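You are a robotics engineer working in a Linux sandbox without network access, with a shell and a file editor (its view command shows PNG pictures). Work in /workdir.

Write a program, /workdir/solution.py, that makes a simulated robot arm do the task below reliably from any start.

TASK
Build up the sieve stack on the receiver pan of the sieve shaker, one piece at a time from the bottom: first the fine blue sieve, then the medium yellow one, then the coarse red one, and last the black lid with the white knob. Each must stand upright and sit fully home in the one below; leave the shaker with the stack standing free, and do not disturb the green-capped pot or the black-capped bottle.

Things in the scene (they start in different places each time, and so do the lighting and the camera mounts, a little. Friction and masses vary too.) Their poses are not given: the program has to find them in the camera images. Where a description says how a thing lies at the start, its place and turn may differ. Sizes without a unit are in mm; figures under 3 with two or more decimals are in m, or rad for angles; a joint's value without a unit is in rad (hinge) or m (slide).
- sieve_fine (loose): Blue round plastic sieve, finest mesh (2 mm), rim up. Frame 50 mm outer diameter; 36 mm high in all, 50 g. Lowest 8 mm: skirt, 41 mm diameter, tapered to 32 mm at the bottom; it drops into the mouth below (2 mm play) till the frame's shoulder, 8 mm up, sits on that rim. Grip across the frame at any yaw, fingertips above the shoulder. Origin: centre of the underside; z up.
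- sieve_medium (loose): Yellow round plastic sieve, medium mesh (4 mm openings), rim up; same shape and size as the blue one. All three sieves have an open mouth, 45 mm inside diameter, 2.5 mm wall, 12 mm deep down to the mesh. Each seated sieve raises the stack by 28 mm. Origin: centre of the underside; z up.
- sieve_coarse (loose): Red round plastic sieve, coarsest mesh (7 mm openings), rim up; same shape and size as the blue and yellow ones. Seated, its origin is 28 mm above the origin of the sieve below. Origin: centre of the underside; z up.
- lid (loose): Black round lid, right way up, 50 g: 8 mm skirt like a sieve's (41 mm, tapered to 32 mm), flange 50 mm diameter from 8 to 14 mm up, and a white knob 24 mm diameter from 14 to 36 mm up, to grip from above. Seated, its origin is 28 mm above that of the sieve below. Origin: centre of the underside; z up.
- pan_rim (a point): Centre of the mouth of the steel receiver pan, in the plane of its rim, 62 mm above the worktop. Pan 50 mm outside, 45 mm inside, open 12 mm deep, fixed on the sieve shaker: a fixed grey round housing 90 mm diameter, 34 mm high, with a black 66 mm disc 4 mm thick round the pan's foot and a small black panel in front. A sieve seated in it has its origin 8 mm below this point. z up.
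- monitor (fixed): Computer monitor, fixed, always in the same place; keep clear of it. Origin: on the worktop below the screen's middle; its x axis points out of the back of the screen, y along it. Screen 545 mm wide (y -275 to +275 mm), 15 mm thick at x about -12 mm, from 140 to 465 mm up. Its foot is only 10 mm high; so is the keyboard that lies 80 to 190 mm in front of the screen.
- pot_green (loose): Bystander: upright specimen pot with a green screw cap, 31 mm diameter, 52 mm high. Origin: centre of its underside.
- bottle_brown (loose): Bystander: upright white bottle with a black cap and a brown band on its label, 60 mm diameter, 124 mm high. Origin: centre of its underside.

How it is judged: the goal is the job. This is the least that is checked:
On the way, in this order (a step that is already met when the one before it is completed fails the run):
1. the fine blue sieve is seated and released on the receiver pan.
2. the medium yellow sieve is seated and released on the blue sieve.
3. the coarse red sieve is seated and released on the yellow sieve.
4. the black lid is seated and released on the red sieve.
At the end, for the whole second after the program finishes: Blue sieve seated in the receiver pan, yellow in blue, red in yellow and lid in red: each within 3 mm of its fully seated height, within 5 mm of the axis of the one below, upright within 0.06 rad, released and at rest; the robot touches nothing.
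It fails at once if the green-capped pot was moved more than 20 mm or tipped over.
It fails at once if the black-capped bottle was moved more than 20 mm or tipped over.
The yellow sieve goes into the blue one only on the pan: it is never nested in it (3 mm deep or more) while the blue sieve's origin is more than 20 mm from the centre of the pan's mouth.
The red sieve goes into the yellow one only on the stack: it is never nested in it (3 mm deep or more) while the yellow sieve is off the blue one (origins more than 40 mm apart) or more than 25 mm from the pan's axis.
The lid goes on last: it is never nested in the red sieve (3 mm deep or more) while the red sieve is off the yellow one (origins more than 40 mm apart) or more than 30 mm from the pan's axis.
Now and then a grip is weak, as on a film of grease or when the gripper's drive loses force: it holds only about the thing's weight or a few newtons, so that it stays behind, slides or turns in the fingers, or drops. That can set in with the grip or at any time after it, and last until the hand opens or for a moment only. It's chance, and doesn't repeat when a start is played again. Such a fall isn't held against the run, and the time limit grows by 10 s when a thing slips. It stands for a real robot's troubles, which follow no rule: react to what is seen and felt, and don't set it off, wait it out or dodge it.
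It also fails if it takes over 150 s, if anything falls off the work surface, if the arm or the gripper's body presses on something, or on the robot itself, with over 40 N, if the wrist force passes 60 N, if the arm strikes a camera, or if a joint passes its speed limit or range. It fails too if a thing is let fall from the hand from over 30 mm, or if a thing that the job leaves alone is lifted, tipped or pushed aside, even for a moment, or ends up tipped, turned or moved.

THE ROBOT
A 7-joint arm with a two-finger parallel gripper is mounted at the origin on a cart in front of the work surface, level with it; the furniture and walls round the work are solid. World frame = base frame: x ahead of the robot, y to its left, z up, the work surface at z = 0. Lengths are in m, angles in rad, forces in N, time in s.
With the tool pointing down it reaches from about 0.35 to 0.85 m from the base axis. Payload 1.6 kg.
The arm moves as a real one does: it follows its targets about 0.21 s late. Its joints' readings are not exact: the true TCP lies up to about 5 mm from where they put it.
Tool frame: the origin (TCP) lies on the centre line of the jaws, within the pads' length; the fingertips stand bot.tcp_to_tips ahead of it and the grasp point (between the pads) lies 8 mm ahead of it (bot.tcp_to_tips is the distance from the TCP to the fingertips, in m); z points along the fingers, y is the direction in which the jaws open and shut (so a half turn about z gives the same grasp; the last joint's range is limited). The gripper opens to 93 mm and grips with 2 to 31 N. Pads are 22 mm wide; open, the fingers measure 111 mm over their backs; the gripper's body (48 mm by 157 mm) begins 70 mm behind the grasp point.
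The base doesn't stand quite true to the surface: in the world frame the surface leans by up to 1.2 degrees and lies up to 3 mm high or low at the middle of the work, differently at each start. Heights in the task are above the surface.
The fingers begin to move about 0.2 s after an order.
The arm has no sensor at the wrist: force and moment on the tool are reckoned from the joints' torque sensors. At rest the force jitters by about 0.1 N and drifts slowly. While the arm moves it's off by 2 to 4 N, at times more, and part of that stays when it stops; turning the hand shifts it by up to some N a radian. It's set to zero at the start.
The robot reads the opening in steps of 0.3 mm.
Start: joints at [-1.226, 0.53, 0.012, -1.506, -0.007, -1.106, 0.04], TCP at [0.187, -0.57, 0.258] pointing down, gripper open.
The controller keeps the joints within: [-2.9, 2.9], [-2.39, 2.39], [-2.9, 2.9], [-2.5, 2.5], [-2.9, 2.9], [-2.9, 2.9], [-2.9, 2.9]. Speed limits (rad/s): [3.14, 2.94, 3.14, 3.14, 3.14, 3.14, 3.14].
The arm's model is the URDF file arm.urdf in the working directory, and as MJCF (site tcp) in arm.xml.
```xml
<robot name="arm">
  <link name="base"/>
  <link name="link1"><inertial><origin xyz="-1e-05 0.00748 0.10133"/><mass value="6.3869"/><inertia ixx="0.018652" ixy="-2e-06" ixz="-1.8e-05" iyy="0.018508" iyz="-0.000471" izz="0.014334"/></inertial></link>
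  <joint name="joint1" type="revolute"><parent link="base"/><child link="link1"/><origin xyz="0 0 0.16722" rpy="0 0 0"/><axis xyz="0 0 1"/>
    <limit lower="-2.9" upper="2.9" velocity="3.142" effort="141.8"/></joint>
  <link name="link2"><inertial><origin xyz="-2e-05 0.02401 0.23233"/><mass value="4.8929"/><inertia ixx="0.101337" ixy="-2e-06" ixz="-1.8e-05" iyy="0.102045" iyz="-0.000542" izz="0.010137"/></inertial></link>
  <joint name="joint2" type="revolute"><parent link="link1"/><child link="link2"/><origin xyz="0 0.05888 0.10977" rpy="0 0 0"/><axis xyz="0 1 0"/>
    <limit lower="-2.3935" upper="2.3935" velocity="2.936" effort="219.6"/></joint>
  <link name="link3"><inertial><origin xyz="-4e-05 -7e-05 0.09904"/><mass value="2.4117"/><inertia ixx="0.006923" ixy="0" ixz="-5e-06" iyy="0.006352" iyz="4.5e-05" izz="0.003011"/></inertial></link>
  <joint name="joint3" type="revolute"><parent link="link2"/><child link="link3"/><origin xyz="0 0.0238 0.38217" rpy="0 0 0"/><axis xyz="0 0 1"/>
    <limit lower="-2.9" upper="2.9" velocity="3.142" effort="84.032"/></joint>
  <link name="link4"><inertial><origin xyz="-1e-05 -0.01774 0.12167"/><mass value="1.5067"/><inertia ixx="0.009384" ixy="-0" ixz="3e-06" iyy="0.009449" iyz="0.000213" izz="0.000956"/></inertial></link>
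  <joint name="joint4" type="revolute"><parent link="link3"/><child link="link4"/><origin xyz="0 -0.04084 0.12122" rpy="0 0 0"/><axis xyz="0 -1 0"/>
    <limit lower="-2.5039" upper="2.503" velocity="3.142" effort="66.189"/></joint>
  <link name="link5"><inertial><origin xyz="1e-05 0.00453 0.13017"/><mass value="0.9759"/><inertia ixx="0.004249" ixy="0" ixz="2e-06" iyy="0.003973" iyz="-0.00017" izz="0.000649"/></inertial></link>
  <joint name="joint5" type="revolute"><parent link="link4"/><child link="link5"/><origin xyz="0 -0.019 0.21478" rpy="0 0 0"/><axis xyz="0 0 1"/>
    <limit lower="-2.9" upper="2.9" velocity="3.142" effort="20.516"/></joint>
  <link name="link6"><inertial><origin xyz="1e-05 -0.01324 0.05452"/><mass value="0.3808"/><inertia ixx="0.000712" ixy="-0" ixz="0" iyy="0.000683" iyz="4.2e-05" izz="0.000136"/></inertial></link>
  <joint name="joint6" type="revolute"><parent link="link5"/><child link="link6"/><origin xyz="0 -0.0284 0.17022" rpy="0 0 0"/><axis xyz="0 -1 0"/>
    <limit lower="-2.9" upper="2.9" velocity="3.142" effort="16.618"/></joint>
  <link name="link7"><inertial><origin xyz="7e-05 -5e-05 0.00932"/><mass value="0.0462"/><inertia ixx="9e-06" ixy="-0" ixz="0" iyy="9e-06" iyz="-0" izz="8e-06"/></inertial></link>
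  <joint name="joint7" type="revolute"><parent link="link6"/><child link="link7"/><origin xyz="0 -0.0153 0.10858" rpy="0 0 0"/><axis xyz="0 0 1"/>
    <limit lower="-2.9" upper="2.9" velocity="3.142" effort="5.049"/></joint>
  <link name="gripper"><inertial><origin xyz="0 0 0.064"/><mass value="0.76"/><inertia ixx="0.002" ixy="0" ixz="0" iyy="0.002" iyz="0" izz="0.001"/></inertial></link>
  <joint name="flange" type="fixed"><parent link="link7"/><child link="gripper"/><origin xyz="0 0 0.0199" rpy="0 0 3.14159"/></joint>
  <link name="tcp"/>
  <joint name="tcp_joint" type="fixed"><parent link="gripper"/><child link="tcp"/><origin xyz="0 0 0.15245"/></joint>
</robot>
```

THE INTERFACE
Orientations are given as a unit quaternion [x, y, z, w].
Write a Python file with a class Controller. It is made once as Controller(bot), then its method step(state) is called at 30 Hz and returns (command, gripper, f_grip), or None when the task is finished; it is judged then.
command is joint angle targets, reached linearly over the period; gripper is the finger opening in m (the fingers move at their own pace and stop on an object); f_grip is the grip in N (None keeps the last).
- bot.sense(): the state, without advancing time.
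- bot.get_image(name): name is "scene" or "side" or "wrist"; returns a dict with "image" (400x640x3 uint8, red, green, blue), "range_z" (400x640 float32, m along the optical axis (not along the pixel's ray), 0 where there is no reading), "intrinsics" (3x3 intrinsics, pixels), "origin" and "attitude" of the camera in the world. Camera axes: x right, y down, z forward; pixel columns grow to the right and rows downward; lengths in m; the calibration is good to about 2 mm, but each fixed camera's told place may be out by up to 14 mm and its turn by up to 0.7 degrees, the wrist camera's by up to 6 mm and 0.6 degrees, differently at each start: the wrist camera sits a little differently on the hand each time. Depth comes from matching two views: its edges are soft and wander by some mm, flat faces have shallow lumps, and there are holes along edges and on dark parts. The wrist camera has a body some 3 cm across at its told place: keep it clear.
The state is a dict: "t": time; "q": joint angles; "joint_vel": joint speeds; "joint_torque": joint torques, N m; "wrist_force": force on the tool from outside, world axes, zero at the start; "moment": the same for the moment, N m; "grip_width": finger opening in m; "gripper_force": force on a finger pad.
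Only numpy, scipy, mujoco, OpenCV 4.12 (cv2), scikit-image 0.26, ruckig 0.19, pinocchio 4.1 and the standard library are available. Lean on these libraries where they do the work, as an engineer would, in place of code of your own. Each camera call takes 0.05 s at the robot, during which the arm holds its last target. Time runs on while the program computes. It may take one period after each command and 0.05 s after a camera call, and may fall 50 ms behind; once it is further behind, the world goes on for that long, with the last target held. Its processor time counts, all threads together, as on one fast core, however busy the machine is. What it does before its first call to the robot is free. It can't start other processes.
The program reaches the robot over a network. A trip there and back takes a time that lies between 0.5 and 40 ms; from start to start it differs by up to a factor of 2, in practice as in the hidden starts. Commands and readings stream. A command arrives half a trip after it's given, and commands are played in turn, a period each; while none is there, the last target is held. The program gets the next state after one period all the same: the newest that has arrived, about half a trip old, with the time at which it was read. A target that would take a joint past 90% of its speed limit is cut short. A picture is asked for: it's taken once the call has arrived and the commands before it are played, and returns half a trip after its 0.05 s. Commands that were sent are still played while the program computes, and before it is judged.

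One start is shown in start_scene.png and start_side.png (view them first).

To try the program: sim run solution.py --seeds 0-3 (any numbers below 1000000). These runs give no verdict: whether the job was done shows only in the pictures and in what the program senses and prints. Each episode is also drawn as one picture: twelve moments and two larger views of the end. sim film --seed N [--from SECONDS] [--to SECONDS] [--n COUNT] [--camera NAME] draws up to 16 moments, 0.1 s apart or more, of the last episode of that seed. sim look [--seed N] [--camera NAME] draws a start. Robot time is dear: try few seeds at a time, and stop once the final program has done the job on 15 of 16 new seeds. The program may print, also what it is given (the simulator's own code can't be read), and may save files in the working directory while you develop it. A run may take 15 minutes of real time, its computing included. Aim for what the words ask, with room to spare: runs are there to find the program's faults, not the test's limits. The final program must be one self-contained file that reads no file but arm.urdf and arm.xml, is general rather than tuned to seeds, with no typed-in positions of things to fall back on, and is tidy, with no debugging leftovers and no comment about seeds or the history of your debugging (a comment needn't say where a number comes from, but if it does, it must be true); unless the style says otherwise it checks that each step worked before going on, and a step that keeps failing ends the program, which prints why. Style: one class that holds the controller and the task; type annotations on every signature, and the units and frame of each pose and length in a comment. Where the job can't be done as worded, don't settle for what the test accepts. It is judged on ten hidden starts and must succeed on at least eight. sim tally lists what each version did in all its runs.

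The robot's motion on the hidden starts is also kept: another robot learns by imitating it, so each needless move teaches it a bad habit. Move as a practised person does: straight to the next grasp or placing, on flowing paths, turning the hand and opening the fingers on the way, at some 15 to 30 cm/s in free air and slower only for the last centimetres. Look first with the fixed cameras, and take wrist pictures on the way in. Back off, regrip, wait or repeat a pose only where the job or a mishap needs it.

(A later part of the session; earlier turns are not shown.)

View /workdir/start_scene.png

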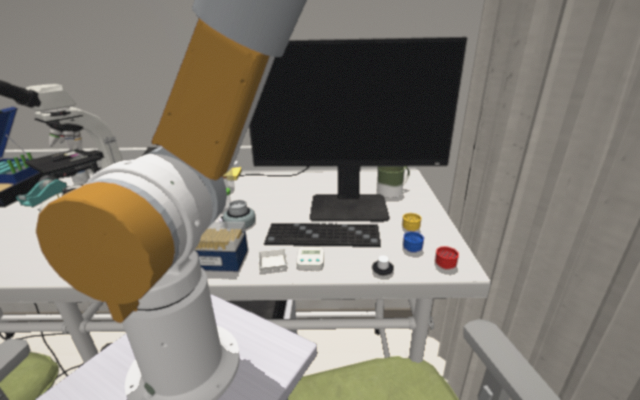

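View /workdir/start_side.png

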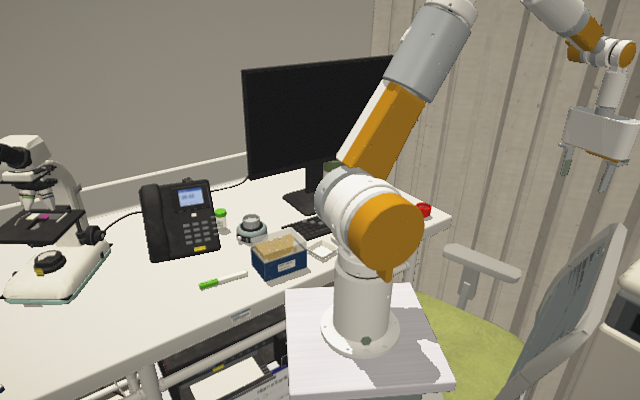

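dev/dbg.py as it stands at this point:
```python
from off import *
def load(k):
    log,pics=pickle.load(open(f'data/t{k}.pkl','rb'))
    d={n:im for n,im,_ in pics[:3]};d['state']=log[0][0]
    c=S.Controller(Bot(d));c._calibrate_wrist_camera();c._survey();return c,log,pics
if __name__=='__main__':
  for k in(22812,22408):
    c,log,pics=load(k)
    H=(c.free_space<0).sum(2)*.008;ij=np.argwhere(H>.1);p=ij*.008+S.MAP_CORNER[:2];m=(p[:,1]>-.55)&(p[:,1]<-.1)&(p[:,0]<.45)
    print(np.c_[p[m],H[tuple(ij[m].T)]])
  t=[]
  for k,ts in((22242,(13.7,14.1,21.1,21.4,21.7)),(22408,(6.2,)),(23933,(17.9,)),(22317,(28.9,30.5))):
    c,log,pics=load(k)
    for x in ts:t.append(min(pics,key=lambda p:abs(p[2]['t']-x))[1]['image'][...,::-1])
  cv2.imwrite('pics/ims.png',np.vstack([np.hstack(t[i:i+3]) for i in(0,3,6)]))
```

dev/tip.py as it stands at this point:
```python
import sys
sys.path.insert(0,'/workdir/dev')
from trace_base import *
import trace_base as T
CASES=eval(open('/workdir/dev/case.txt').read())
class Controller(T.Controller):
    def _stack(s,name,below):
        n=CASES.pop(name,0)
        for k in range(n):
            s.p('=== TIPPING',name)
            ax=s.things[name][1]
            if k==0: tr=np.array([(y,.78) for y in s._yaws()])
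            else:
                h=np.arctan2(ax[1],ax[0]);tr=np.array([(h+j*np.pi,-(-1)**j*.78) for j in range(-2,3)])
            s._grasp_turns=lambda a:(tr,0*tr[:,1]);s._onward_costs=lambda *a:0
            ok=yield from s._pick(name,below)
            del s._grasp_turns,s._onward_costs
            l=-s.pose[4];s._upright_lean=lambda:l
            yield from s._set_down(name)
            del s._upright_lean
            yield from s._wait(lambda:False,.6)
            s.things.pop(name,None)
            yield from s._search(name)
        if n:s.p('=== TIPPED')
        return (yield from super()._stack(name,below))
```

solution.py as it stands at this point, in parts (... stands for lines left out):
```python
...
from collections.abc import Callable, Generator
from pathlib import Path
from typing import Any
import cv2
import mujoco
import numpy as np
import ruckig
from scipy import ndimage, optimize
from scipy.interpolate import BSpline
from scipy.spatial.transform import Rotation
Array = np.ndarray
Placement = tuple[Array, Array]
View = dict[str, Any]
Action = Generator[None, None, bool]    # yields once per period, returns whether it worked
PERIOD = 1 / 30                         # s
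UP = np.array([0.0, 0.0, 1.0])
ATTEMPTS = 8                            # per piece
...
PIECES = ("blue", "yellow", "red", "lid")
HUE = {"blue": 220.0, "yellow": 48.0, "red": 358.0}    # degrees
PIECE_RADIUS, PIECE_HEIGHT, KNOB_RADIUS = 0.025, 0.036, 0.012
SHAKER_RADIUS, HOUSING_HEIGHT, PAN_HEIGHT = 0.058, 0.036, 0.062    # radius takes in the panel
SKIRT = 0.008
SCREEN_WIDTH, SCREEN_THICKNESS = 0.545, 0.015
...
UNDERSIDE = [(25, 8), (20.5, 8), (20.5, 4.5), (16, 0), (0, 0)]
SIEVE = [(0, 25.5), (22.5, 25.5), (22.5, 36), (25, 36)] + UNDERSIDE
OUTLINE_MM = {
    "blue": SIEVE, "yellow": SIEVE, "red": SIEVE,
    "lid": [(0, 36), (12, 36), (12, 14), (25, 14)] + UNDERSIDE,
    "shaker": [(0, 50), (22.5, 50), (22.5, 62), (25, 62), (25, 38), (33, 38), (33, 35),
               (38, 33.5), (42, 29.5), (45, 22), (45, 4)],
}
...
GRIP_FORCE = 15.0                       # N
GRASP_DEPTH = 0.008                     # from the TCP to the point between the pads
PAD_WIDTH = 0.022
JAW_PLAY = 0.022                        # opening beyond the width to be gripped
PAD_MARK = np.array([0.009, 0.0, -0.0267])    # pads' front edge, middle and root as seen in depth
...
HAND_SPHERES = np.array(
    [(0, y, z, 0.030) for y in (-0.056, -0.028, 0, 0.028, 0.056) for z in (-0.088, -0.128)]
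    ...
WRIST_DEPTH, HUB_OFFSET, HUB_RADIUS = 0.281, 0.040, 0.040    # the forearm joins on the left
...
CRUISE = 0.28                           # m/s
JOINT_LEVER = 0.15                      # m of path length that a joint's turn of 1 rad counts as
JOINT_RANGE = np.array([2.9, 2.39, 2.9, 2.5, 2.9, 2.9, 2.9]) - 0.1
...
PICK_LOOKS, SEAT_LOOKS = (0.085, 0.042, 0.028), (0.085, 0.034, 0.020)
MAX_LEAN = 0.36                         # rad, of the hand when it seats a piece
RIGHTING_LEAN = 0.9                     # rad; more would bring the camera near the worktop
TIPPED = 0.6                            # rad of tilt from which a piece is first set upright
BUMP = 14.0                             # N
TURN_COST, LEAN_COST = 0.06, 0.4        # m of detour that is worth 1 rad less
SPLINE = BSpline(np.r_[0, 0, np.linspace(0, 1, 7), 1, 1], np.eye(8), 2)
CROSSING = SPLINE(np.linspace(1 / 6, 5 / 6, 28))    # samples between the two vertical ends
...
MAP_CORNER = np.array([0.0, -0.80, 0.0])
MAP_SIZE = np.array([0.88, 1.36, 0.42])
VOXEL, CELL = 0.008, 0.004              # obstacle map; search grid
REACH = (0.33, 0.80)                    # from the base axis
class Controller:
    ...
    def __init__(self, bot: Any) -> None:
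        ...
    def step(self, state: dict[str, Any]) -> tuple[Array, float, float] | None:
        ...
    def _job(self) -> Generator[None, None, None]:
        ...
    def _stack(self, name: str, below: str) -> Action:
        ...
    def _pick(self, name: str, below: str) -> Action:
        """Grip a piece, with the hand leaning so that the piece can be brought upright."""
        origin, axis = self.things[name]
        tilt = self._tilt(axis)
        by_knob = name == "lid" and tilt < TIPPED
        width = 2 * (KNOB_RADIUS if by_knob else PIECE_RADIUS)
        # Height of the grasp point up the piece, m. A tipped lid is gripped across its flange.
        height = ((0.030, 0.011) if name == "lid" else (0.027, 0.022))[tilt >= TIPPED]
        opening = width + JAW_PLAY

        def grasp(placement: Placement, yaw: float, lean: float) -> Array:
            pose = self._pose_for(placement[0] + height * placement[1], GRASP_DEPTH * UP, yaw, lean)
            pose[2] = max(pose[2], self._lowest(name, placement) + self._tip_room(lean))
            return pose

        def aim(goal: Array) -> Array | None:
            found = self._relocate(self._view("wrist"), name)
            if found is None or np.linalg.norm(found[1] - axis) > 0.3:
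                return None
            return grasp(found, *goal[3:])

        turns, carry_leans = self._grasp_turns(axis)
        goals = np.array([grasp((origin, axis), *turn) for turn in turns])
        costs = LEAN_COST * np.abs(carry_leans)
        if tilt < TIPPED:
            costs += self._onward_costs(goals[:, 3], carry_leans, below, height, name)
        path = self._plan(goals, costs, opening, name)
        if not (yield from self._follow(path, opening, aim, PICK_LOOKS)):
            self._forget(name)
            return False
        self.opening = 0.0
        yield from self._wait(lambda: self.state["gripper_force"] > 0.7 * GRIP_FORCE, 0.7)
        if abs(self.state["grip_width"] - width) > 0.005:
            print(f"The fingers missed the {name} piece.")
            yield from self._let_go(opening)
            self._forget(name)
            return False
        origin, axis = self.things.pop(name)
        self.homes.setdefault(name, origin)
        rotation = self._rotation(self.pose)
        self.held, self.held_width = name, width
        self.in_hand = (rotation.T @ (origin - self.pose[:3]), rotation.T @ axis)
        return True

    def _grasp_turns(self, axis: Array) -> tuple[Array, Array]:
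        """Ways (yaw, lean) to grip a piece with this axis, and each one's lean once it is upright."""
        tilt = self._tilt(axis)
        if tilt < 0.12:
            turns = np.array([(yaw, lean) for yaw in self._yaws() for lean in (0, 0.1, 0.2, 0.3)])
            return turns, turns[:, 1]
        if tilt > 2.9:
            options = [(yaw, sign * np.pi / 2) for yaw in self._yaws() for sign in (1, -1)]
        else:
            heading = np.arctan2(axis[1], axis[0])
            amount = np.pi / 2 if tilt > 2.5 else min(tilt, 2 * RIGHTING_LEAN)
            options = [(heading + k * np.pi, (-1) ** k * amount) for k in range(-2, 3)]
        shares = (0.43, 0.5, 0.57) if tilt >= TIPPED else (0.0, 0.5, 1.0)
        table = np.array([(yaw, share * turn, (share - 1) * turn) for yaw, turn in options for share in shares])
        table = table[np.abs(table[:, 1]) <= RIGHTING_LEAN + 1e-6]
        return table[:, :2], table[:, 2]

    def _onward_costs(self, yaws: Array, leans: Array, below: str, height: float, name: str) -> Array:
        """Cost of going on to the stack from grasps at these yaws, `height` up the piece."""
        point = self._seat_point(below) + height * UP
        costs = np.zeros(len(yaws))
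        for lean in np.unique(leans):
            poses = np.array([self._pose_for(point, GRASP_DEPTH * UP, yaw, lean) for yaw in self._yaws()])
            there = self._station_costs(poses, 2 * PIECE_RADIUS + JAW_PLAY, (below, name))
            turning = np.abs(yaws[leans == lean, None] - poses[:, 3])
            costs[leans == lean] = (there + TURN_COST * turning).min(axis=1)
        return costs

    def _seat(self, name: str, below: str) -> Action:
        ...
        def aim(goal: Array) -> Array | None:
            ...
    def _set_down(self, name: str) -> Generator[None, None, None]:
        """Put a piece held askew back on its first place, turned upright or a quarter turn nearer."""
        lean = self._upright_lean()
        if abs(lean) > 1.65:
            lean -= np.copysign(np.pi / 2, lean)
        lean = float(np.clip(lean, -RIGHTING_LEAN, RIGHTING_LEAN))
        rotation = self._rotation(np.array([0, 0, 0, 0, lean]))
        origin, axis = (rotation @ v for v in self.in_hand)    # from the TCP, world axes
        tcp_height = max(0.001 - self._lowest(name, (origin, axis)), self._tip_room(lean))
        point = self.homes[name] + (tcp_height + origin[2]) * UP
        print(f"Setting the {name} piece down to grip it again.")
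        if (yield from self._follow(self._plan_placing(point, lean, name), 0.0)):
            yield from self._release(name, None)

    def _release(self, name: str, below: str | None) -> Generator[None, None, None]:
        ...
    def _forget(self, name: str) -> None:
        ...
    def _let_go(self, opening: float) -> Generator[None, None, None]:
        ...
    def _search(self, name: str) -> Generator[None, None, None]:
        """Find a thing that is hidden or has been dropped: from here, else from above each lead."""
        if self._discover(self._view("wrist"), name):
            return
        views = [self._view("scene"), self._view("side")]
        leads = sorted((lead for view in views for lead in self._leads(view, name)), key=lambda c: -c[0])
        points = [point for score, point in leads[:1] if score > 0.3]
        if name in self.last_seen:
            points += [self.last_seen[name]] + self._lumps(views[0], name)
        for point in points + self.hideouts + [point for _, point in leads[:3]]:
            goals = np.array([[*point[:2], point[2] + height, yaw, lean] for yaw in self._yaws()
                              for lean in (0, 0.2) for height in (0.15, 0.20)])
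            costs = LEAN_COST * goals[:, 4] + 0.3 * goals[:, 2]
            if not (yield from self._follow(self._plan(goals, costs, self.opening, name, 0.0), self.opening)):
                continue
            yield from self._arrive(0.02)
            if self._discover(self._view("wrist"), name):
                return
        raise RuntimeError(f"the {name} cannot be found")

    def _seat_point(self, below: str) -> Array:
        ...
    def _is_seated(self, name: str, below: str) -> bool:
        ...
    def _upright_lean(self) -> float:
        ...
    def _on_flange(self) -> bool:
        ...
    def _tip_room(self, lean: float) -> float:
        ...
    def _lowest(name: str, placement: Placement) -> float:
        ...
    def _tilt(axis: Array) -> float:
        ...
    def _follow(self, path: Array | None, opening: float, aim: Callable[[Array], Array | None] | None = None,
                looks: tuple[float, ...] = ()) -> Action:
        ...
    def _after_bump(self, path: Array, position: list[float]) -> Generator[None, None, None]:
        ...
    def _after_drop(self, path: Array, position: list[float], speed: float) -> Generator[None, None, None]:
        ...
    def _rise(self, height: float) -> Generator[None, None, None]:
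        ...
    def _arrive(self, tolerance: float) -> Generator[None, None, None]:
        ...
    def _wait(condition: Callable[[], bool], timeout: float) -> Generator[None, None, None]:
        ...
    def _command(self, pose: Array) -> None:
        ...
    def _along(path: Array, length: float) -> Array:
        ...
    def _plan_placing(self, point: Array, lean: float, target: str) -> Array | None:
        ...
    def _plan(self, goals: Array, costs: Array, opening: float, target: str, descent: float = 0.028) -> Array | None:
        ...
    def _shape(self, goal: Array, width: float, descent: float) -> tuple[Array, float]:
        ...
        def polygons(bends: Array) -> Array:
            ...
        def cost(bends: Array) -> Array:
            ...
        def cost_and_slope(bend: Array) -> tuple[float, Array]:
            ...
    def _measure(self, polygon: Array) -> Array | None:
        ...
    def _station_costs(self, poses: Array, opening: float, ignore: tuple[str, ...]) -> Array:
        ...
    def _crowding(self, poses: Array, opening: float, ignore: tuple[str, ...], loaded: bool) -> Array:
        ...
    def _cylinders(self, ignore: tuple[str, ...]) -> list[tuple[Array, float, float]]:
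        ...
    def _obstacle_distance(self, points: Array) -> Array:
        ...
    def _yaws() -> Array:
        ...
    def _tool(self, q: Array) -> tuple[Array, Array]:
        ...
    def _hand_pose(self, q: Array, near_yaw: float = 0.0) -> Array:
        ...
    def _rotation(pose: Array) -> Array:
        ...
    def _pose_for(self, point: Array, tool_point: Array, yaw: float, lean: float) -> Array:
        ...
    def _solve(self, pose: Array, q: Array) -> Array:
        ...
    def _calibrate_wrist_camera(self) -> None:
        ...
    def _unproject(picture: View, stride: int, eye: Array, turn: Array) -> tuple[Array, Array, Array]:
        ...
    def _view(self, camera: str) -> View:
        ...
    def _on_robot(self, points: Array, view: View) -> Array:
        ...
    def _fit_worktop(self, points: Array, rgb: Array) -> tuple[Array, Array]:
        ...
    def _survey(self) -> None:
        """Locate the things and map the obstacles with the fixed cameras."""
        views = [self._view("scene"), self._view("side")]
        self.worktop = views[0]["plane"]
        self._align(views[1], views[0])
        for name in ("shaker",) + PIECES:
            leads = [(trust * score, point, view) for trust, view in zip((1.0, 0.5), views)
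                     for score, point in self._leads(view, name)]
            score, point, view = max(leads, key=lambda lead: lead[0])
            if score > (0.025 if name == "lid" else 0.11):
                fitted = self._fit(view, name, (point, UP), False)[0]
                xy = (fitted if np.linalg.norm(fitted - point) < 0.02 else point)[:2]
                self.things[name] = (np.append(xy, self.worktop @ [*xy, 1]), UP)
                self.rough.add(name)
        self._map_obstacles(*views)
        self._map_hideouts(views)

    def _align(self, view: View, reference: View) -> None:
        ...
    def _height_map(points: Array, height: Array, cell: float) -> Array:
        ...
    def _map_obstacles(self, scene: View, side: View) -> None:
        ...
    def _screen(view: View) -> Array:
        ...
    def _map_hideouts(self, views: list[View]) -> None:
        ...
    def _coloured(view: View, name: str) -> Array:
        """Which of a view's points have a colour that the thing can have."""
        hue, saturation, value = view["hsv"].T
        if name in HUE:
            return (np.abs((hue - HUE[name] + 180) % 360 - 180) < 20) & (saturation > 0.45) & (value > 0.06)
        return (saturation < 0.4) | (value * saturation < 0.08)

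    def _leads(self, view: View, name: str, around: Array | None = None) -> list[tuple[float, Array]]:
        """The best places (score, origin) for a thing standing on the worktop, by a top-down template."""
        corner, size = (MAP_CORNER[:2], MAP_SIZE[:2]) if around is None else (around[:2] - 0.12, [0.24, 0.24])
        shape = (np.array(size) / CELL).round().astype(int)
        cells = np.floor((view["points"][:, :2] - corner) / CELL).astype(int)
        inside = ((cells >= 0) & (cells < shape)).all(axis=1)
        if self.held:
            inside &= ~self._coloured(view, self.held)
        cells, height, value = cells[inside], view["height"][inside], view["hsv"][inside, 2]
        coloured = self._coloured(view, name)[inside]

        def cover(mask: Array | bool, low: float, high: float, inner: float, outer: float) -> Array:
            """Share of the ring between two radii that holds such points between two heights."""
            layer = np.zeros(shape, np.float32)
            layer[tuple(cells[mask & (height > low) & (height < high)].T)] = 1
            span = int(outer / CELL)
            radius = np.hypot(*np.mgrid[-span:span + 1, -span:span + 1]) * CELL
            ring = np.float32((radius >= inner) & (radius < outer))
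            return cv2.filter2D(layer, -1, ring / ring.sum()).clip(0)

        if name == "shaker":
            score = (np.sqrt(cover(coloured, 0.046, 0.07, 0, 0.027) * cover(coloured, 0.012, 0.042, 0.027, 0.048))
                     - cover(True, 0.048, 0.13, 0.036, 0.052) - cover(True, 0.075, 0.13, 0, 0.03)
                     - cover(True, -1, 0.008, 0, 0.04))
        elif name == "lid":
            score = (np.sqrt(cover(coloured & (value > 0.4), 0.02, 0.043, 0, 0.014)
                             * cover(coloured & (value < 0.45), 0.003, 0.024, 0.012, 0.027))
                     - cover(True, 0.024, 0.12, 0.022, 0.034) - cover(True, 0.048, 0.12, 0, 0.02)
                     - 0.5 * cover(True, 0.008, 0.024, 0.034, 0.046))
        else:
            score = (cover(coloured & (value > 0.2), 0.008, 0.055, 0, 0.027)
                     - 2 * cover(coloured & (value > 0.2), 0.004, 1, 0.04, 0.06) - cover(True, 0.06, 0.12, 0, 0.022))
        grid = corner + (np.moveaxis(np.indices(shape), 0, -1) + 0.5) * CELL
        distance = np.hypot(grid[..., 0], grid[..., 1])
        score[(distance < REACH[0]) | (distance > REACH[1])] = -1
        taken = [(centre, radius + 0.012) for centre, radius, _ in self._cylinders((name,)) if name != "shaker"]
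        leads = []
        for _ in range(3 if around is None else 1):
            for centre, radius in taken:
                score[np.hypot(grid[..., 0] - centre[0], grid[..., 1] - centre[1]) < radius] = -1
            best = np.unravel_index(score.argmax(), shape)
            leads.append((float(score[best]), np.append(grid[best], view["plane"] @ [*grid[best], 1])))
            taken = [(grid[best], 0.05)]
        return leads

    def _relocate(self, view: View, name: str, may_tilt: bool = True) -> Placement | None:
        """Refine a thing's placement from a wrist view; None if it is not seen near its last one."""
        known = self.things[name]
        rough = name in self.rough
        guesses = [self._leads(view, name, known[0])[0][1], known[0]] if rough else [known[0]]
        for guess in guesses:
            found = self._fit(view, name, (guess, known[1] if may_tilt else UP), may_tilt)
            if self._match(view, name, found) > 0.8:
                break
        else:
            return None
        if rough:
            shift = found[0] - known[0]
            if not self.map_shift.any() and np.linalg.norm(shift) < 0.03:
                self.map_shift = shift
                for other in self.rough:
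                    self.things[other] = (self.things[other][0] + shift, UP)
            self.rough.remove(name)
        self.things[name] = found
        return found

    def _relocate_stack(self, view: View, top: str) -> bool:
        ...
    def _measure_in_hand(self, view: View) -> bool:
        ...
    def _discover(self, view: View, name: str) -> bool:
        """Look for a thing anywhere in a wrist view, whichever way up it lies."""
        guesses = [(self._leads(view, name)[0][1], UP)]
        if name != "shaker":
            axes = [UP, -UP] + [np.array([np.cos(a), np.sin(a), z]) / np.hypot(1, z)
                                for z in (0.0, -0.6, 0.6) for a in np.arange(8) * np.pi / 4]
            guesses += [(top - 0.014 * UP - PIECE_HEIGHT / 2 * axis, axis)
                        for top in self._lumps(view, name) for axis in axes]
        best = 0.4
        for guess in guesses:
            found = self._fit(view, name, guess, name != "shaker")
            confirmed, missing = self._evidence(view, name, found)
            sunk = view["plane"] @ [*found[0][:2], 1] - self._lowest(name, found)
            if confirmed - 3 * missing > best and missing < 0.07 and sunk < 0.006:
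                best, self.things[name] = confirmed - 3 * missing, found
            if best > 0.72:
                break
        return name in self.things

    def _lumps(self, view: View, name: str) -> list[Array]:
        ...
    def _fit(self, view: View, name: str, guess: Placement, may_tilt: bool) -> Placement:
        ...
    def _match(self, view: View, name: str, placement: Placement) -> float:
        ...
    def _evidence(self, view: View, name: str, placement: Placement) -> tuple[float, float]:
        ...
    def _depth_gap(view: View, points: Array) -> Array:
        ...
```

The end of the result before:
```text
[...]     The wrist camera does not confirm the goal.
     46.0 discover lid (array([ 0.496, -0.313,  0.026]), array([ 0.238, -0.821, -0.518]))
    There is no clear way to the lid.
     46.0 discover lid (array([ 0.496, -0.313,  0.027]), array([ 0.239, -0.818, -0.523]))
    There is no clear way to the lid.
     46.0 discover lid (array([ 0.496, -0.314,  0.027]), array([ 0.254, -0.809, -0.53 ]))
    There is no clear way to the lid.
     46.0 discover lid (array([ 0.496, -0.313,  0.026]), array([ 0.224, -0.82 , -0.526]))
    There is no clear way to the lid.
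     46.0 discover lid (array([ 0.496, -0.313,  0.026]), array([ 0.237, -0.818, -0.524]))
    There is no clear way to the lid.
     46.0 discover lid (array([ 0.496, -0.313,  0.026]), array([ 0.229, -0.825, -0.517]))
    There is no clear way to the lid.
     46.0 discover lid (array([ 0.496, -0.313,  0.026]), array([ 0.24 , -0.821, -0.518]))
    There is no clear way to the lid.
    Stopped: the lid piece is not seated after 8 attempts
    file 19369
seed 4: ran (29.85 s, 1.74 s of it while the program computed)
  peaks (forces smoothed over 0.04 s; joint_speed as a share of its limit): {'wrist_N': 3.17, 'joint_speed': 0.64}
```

```bash
cd /workdir; awk '/^seed 4/{p=1} p' run3.txt | grep -vE "hand True|see shaker" | cut -c1-150; cat > dev/dbg5.py <<'E'
from dbg import *
c,log,pics=load(19369);c.pose=log[-1][1];c._command(c.pose);c.q=log[-1][0]['q'];ax=np.array([.238,-.821,-.518]);o=np.array([.496,-.313,.026])
for k in('blue','yellow','red'):c.things.pop(k)
c.things['lid']=(o,ax)
for t in c._grasp_turns(ax)[0]:
    g=c._pose_for(o+.011*ax,.008*S.UP,*t);poly,d=c._shape(g,.072,.028)
    print(t,c._station_costs(g[None],.072,('lid',)),round(d,2),c._measure(poly) is not None,c._solve(g,c._solve(g,c._solve(g,c.q))))
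E
python dev/dbg5.py
```

```text
seed 4: ran (29.85 s, 1.74 s of it while the program computed)
  peaks (forces smoothed over 0.04 s; joint_speed as a share of its limit): {'wrist_N': 3.17, 'joint_speed': 0.64}
  printed:
      0.0 plan blue len=0.55 zmax=0.257 yaw=-2.10 lean=0.10 crowd=0.00/0.66 cpu=0.008
      2.6 see blue [ 0.513 -0.225  0.004] d=[ 6.4  2.  -1.8] tilt=0.011 m=1.00
      4.0 plan shaker len=0.22 zmax=0.143 yaw=-2.10 lean=0.09 crowd=0.00/0.00 cpu=0.026
      6.5 see blue [ 0.629 -0.208  0.056] d=[ 0.2 -0.2 -0.3] tilt=0.015 m=1.00
      6.5 SEAT blue True [ 0.2  0.1 -0.4]
      6.5 === TIPPING yellow
      6.5 plan yellow len=0.30 zmax=0.144 yaw=-2.25 lean=0.78 crowd=0.00/0.00 cpu=0.004
      7.7 see yellow [ 0.473 -0.311  0.005] d=[ 1.8 -3.8 -0.3] tilt=0.023 m=1.00
    Setting the yellow piece down to grip it again.
      9.1 plan yellow len=0.64 zmax=0.092 yaw=0.60 lean=-0.78 crowd=0.00/0.00 cpu=0.032
     12.9 see yellow [ 0.471 -0.309  0.027] d=[-2.2  1.3 -3.7] tilt=1.516 m=1.00
     13.6 discover yellow None
    There is no clear way to the yellow.
     13.6 plan yellow len=0.62 zmax=0.157 yaw=1.05 lean=0.00 crowd=0.00/0.00 cpu=0.136
     17.6 discover yellow None
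     17.6 plan yellow len=0.24 zmax=0.204 yaw=2.10 lean=0.00 crowd=0.00/0.00 cpu=0.092
     19.6 discover yellow None
     19.6 plan yellow len=0.23 zmax=0.204 yaw=2.10 lean=0.00 crowd=0.00/0.00 cpu=0.036
     21.8 discover yellow None
     21.8 plan yellow len=0.20 zmax=0.157 yaw=2.10 lean=0.00 crowd=0.00/0.00 cpu=0.008
     23.6 discover yellow None
     23.6 plan yellow len=0.29 zmax=0.249 yaw=2.10 lean=0.00 crowd=0.00/0.00 cpu=0.056
     25.8 discover yellow None
     25.8 plan yellow len=0.34 zmax=0.244 yaw=2.10 lean=0.00 crowd=0.00/0.00 cpu=0.076
     28.4 discover yellow None
    Stopped: the yellow cannot be found
    file 20472
seed 1 drawn, picture: /workdir/pics/film_54_1.png
seed 4 drawn, picture: /workdir/pics/film_54_4.png
2 run
[-7.572  0.774] [111.52] 0.0 False [-0.726  1.166  0.    -1.062  0.382 -1.602  0.436]
[-7.572  0.9  ] [110.889] 0.23 False [-0.743  1.242 -0.    -0.952  0.426 -1.753  0.442]
[-4.43  -0.774] [111.52] 0.12 False [-0.726  1.166  0.    -1.062  0.382 -1.602 -2.705]
[-4.43 -0.9 ] [110.889] 1.43 False [-0.743  1.242  0.    -0.952  0.426 -1.753 -2.699]
[-1.289  0.774] [11.52] 0.26 True [-0.726  1.166  0.    -1.062  0.382 -1.602  0.436]
[-1.289  0.9  ] [10.889] 0.83 True [-0.743  1.242 -0.    -0.952  0.426 -1.753  0.442]
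[ 1.853 -0.774] [11.52] 0.28 True [-0.726  1.166  0.    -1.062  0.382 -1.602 -2.705]
[ 1.853 -0.9  ] [10.889] 2.21 True [-0.743  1.242  0.    -0.952  0.426 -1.753 -2.699]
[4.995 0.774] [111.52] 0.26 False [-0.726  1.166  0.    -1.062  0.382 -1.602  0.436]
[4.995 0.9  ] [110.889] 0.78 False [-0.743  1.242 -0.    -0.952  0.426 -1.753  0.442]
```

```bash
cd /workdir; sim film --seed 4 --from 12.5 --to 18 --n 12 --camera wrist
```

View /workdir/pics/part_2_4.png

```text
picture: /workdir/pics/part_2_4.png
```

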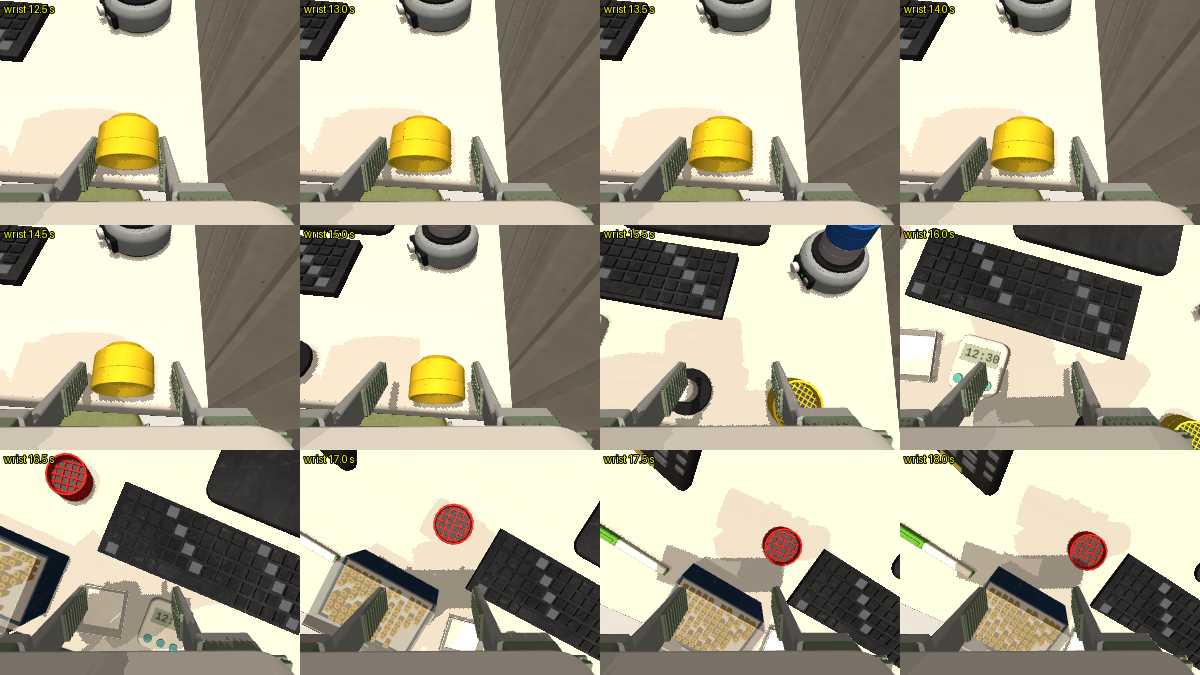

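```bash
cd /workdir; python - <<'E'
s=open('solution.py').read()
def rep(a,b):
    global s
    assert s.count(a)==1,a
    s=s.replace(a,b)
def between(a,b,new):
    global s
    i=s.index(a);j=s.index(b,i);s=s[:i]+new+s[j:]
rep("best = 0.4\n","best = 0.22\n")
between("        if tilt > 2.9:","    def _onward_costs",'''        heading = np.arctan2(axis[1], axis[0])
        options = [(heading + k * np.pi, (-1) ** k) for k in range(-2, 3)]
        if tilt > 2.9:
            options = [(yaw, sign) for yaw in self._yaws() for sign in (1, -1)]
        table = np.array([(yaw, sign * lean, sign * (lean - tilt)) for yaw, sign in options
                          for lean in np.linspace(0, min(tilt, RIGHTING_LEAN), 7)])
        return table[:, :2], table[:, 2]

''')
between("        lean = self._upright_lean()\n","        rotation = self._rotation(np.array([0","        lean = float(np.clip(self._upright_lean(), -RIGHTING_LEAN, RIGHTING_LEAN))\n")
rep("turned upright or a quarter turn nearer.","as near upright as the hand can lean.")
between("        costs = LEAN_COST * np.abs(carry_leans)","        path = self._plan(goals, costs, opening","""        if tilt < TIPPED:
            costs = LEAN_COST * np.abs(carry_leans) + self._onward_costs(goals[:, 3], carry_leans, below, height, name)
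        else:
            costs = LEAN_COST * np.abs(turns[:, 1]) + (np.abs(carry_leans) - 0.8).clip(0)
""")
between('''        views = [self._view("scene"), self._view("side")]
        leads = sorted''',"        raise RuntimeError(f\"the {name} cannot be found",'''        for points in ([self.last_seen[name]] if name in self.last_seen else [], self.hideouts):
            scene, side = self._view("scene"), self._view("side")
            score, lead = max(self._leads(scene, name) + self._leads(side, name), key=lambda lead: lead[0])
            for point in ([lead] if score > 0.3 else []) + points + self._lumps(scene, name)[:1]:
                goals = np.array([[*point[:2], point[2] + height, yaw, lean] for yaw in self._yaws()
                                  for lean in (0, 0.2) for height in (0.15, 0.20)])
                costs = LEAN_COST * goals[:, 4] + 0.3 * goals[:, 2]
                if (yield from self._follow(self._plan(goals, costs, self.opening, name, 0.0), self.opening)):
                    yield from self._arrive(0.02)
                    if self._discover(self._view("wrist"), name):
                        return
''')
# a single lead per view is enough
between("        taken = [(centre, radius + 0.012)","    def _relocate(",'''        for centre, radius, _ in self._cylinders((name,)) if name != "shaker" else []:
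            score[np.hypot(grid[..., 0] - centre[0], grid[..., 1] - centre[1]) < radius + 0.012] = -1
        best = np.unravel_index(score.argmax(), shape)
        return float(score[best]), np.append(grid[best], view["plane"] @ [*grid[best], 1])

''')
rep('''    def _leads(self, view: View, name: str, around: Array | None = None) -> list[tuple[float, Array]]:
        """The best places (score, origin) for''','''    def _lead(self, view: View, name: str, around: Array | None = None) -> tuple[float, Array]:
        """The best place (score, origin) for''')
rep("self._leads(view, name, known[0])[0][1]","self._lead(view, name, known[0])[1]")
rep("self._leads(view, name)[0][1]","self._lead(view, name)[1]")
rep("max(self._leads(scene, name) + self._leads(side, name), key=lambda lead: lead[0])","max(self._lead(scene, name), self._lead(side, name), key=lambda lead: lead[0])")
between("            leads = [(trust","            if score > (0.025",'''            leads = [(trust, *self._lead(view, name), view) for trust, view in zip((1.0, 0.5), views)]
            _, score, point, view = max(leads, key=lambda lead: lead[0] * lead[1])
''')
rep('(0.025 if name == "lid" else 0.11)','(0.05 if name == "lid" else 0.2)')
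open('solution.py','w').write(s)
E
cat > dev/dbg6.py <<'E'
from dbg import *
c,log,pics=load(20472);c.things.pop('yellow')
for n,im,st in pics[3:]:
    if n=='wrist' and st['t']>12:
        c.bot.d['wrist']=im;c.state=st;v=c._view('wrist');r=c._discover(v,'yellow');f=c.things.pop('yellow',None);print(st['t'],f,f and c._evidence(v,'yellow',f))
        l=c.things.pop('lid');c._discover(v,'lid');f=c.things.get('lid');print('    lid',f,f and c._evidence(v,'lid',f));c.things['lid']=l
E
OPENBLAS_NUM_THREADS=1 python dev/dbg6.py
sed -i 's/s.things.pop(name,None)/name in s.things and s._forget(name)/' dev/tip.py
sim run dev/tip.py --seeds 1,4 > run3.txt;  grep -vE "printed|drawn|see shaker|hand True" run3.txt | cut -c1-150
```

```text
12.8583 (array([ 0.471, -0.309,  0.027]), array([-0.823, -0.566,  0.054])) (0.4136690647482014, 0.0)
    lid None None
13.55 (array([ 0.47 , -0.309,  0.027]), array([-0.825, -0.564,  0.044])) (0.39615384615384613, 0.0)
    lid None None
17.5917 None None
    lid None None
19.6083 None None
    lid (array([0.387, 0.43 , 0.176]), array([ 0.44 ,  0.14 , -0.887])) (0.5423728813559322, 0.05084745762711865)
21.8083 None None
    lid None None
23.5667 None None
    lid None None
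25.75 None None
    lid None None
28.4417 None None
    lid None None
seed 1: ran (25.77 s, 5.74 s of it while the program computed)
  peaks (forces smoothed over 0.04 s; joint_speed as a share of its limit): {'wrist_N': 5.88, 'joint_speed': 0.63}
      0.0 plan blue len=0.53 zmax=0.257 yaw=-1.20 lean=0.00 crowd=0.00/0.69 cpu=0.008
      2.6 see blue [ 0.404 -0.175  0.002] d=[-8.   4.9  5. ] tilt=0.017 m=1.00
      4.0 plan shaker len=0.52 zmax=0.146 yaw=-1.20 lean=-0.01 crowd=0.00/0.00 cpu=0.007
      7.4 see blue [0.345 0.249 0.056] d=[-0.1  0.2  0. ] tilt=0.024 m=1.00
      7.4 SEAT blue True [-0.4  0.4 -0. ]
      7.4 === TIPPING yellow
      7.4 plan yellow len=0.65 zmax=0.145 yaw=-2.70 lean=0.78 crowd=0.01/0.00 cpu=0.008
      9.9 see yellow [ 0.606 -0.24  -0.   ] d=[2.1 0.3 1. ] tilt=0.011 m=1.00
    Setting the yellow piece down to grip it again.
     11.3 plan yellow len=0.73 zmax=0.088 yaw=0.90 lean=-0.78 crowd=0.00/0.00 cpu=0.039
     15.4 see yellow [ 0.611 -0.232  0.012] d=[  4.9   7.6 -13.3] tilt=0.943 m=0.99
     16.1 discover yellow (array([ 0.628, -0.213, -0.003]), array([ 0.025, -0.   ,  1.   ]))
     16.1 === TIPPING yellow
     16.1 plan yellow len=0.22 zmax=0.082 yaw=-0.00 lean=-0.78 crowd=0.00/0.00 cpu=0.036
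     17.0 see yellow [ 0.628 -0.212 -0.003] d=[ 0.1  0.6 -0.3] tilt=0.028 m=1.00
    Setting the yellow piece down to grip it again.
    There is no clear way to the yellow.
     19.5 discover yellow (array([ 0.629, -0.212, -0.003]), array([0.017, 0.008, 1.   ]))
     19.5 === TIPPED
    Setting the yellow piece down to grip it again.
    There is no clear way to the yellow.
    Setting the yellow piece down to grip it again.
    There is no clear way to the yellow.
    Setting the yellow piece down to grip it again.
    There is no clear way to the yellow.
    Setting the yellow piece down to grip it again.
    There is no clear way to the yellow.
    Setting the yellow piece down to grip it again.
    There is no clear way to the yellow.
    Setting the yellow piece down to grip it again.
    There is no clear way to the yellow.
    Setting the yellow piece down to grip it again.
    There is no clear way to the yellow.
    Setting the yellow piece down to grip it again.
    There is no clear way to the yellow.
    Stopped: the yellow piece is not seated after 8 attempts
    file 19369
seed 4: ran (67.55 s, 1.43 s of it while the program computed)
  peaks (forces smoothed over 0.04 s; joint_speed as a share of its limit): {'wrist_N': 5.85, 'joint_speed': 0.65}
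      0.0 plan blue len=0.55 zmax=0.257 yaw=-2.10 lean=0.10 crowd=0.00/0.66 cpu=0.004
      2.6 see blue [ 0.513 -0.225  0.004] d=[ 6.4  2.  -1.8] tilt=0.011 m=1.00
      4.0 plan shaker len=0.22 zmax=0.143 yaw=-2.10 lean=0.09 crowd=0.00/0.00 cpu=0.024
      6.5 see blue [ 0.629 -0.208  0.056] d=[ 0.2 -0.2 -0.3] tilt=0.015 m=1.00
      6.5 SEAT blue True [ 0.2  0.1 -0.4]
      6.5 === TIPPING yellow
      6.5 plan yellow len=0.30 zmax=0.144 yaw=-2.25 lean=0.78 crowd=0.00/0.00 cpu=0.004
      7.7 see yellow [ 0.473 -0.311  0.005] d=[ 1.8 -3.8 -0.3] tilt=0.023 m=1.00
    Setting the yellow piece down to grip it again.
      9.1 plan yellow len=0.64 zmax=0.092 yaw=0.60 lean=-0.78 crowd=0.00/0.00 cpu=0.030
     12.9 see yellow [ 0.471 -0.309  0.027] d=[-2.2  1.3 -3.7] tilt=1.516 m=1.00
     13.6 discover yellow (array([ 0.47 , -0.309,  0.027]), array([-0.825, -0.564,  0.044]))
     13.6 === TIPPING yellow
     13.6 plan yellow len=0.41 zmax=0.110 yaw=0.60 lean=0.78 crowd=0.55/0.03 cpu=0.012
     15.4 see yellow [ 0.467 -0.308  0.028] d=[-2.4  1.2  1.3] tilt=1.545 m=1.00
    Setting the yellow piece down to grip it again.
     16.8 plan yellow len=0.39 zmax=0.086 yaw=0.60 lean=-0.78 crowd=0.00/0.34 cpu=0.005
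     19.6 see yellow [ 0.472 -0.311  0.039] d=[-1.2 -0.4 -6.9] tilt=3.112 m=1.00
     20.3 discover yellow (array([ 0.472, -0.311,  0.039]), array([-0.009, -0.009, -1.   ]))
     20.3 === TIPPED
     20.3 plan yellow len=0.14 zmax=0.096 yaw=0.60 lean=-0.90 crowd=0.00/0.00 cpu=0.012
     21.0 see yellow [ 0.472 -0.311  0.039] d=[ 0.1 -0.1  0. ] tilt=3.121 m=1.00
    Setting the yellow piece down to grip it again.
     22.4 plan yellow len=0.46 zmax=0.092 yaw=1.35 lean=0.90 crowd=0.00/0.00 cpu=0.006
     25.5 see yellow [ 0.473 -0.312  0.028] d=[-0.5 -1.5 -0.4] tilt=1.363 m=0.99
     25.5 plan yellow len=0.41 zmax=0.114 yaw=1.36 lean=-0.45 crowd=0.00/0.02 cpu=0.008
     27.1 see yellow [ 0.471 -0.319  0.028] d=[-1.8 -6.8  0.9] tilt=1.570 m=0.99
    Setting the yellow piece down to grip it again.
     28.5 plan yellow len=0.61 zmax=0.092 yaw=-2.40 lean=0.90 crowd=0.00/0.00 cpu=0.019
     32.2 see yellow [ 0.475 -0.309  0.006] d=[ 2.   1.4 -3.6] tilt=0.010 m=1.00
     32.2 plan yellow len=0.26 zmax=0.100 yaw=-2.40 lean=0.10 crowd=0.00/0.00 cpu=0.008
     33.3 see yellow [ 0.476 -0.308  0.005] d=[ 0.5  1.1 -0.3] tilt=0.009 m=1.00
     34.7 plan blue len=0.29 zmax=0.169 yaw=-2.40 lean=0.09 crowd=0.00/0.00 cpu=0.005
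     37.3 see yellow [ 0.629 -0.208  0.084] d=[-0.1  0.1  0.2] tilt=0.012 m=1.00
     37.3 SEAT yellow True [-0.1  0.2  0.1]
     37.3 plan red len=0.59 zmax=0.171 yaw=-2.10 lean=0.10 crowd=0.00/0.00 cpu=0.008
     39.6 see red [0.375 0.206 0.004] d=[ 0.9 -4.2  0. ] tilt=0.012 m=1.00
     41.0 plan yellow len=0.58 zmax=0.196 yaw=-2.10 lean=0.09 crowd=0.00/0.00 cpu=0.008
     43.4 see yellow [ 0.629 -0.207  0.084] d=[ 0.2 -0.2  0.2] tilt=0.000 m=1.00
     44.6 see red [ 0.629 -0.207  0.112] d=[ 0.3 -0.   0. ] tilt=0.012 m=1.00
     44.6 SEAT red True [0.5 0.2 0.1]
     44.6 === TIPPING lid
     44.6 plan lid len=0.37 zmax=0.198 yaw=-2.10 lean=0.78 crowd=0.00/0.01 cpu=0.004
     46.1 see lid [ 0.387 -0.174  0.006] d=[ 0.6 -0.8 -0. ] tilt=0.011 m=0.95
    Setting the lid piece down to grip it again.
     47.4 plan lid len=0.67 zmax=0.094 yaw=1.20 lean=-0.78 crowd=0.00/0.00 cpu=0.039
     51.3 see lid [ 0.385 -0.177  0.03 ] d=[-2.1 -3.3 -2. ] tilt=1.671 m=0.99
     52.0 discover lid (array([ 0.384, -0.177,  0.03 ]), array([-0.359, -0.927, -0.11 ]))
     52.0 === TIPPED
     52.0 plan lid len=0.15 zmax=0.110 yaw=1.20 lean=-0.75 crowd=0.00/0.02 cpu=0.008
     52.7 see lid None
     53.1 see lid None
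     53.5 see lid None
    The wrist camera does not confirm the goal.
     53.5 discover lid (array([ 0.379, -0.193,  0.032]), array([-0.367, -0.77 , -0.523]))
     53.5 plan lid len=0.12 zmax=0.104 yaw=1.13 lean=-0.75 crowd=0.00/0.00 cpu=0.012
     54.9 see lid [ 0.379 -0.193  0.032] d=[-0.  0. -0.] tilt=2.119 m=0.99
    Setting the lid piece down to grip it again.
     56.3 plan lid len=0.57 zmax=0.086 yaw=-0.60 lean=0.90 crowd=0.00/0.00 cpu=0.007
     59.9 see lid None
     59.9 discover lid (array([ 0.386, -0.173,  0.007]), array([ 0.01 , -0.005,  1.   ]))
     59.9 plan lid len=0.28 zmax=0.102 yaw=-1.50 lean=0.10 crowd=0.00/0.00 cpu=0.004
     61.1 see lid [ 0.387 -0.171  0.006] d=[ 0.1  1.9 -0.4] tilt=0.013 m=0.96
     62.5 plan red len=0.37 zmax=0.227 yaw=-2.10 lean=0.09 crowd=0.00/0.00 cpu=0.028
     64.2 see red [ 0.629 -0.207  0.112] d=[ 0.  -0.1 -0.2] tilt=0.000 m=1.00
     65.3 see lid [ 0.629 -0.207  0.14 ] d=[-0.   0.1 -0.2] tilt=0.013 m=0.98
     65.3 SEAT lid True [ 0.1  0.5 -0.1]
    The stack is complete.
    file 20472
2 run
```

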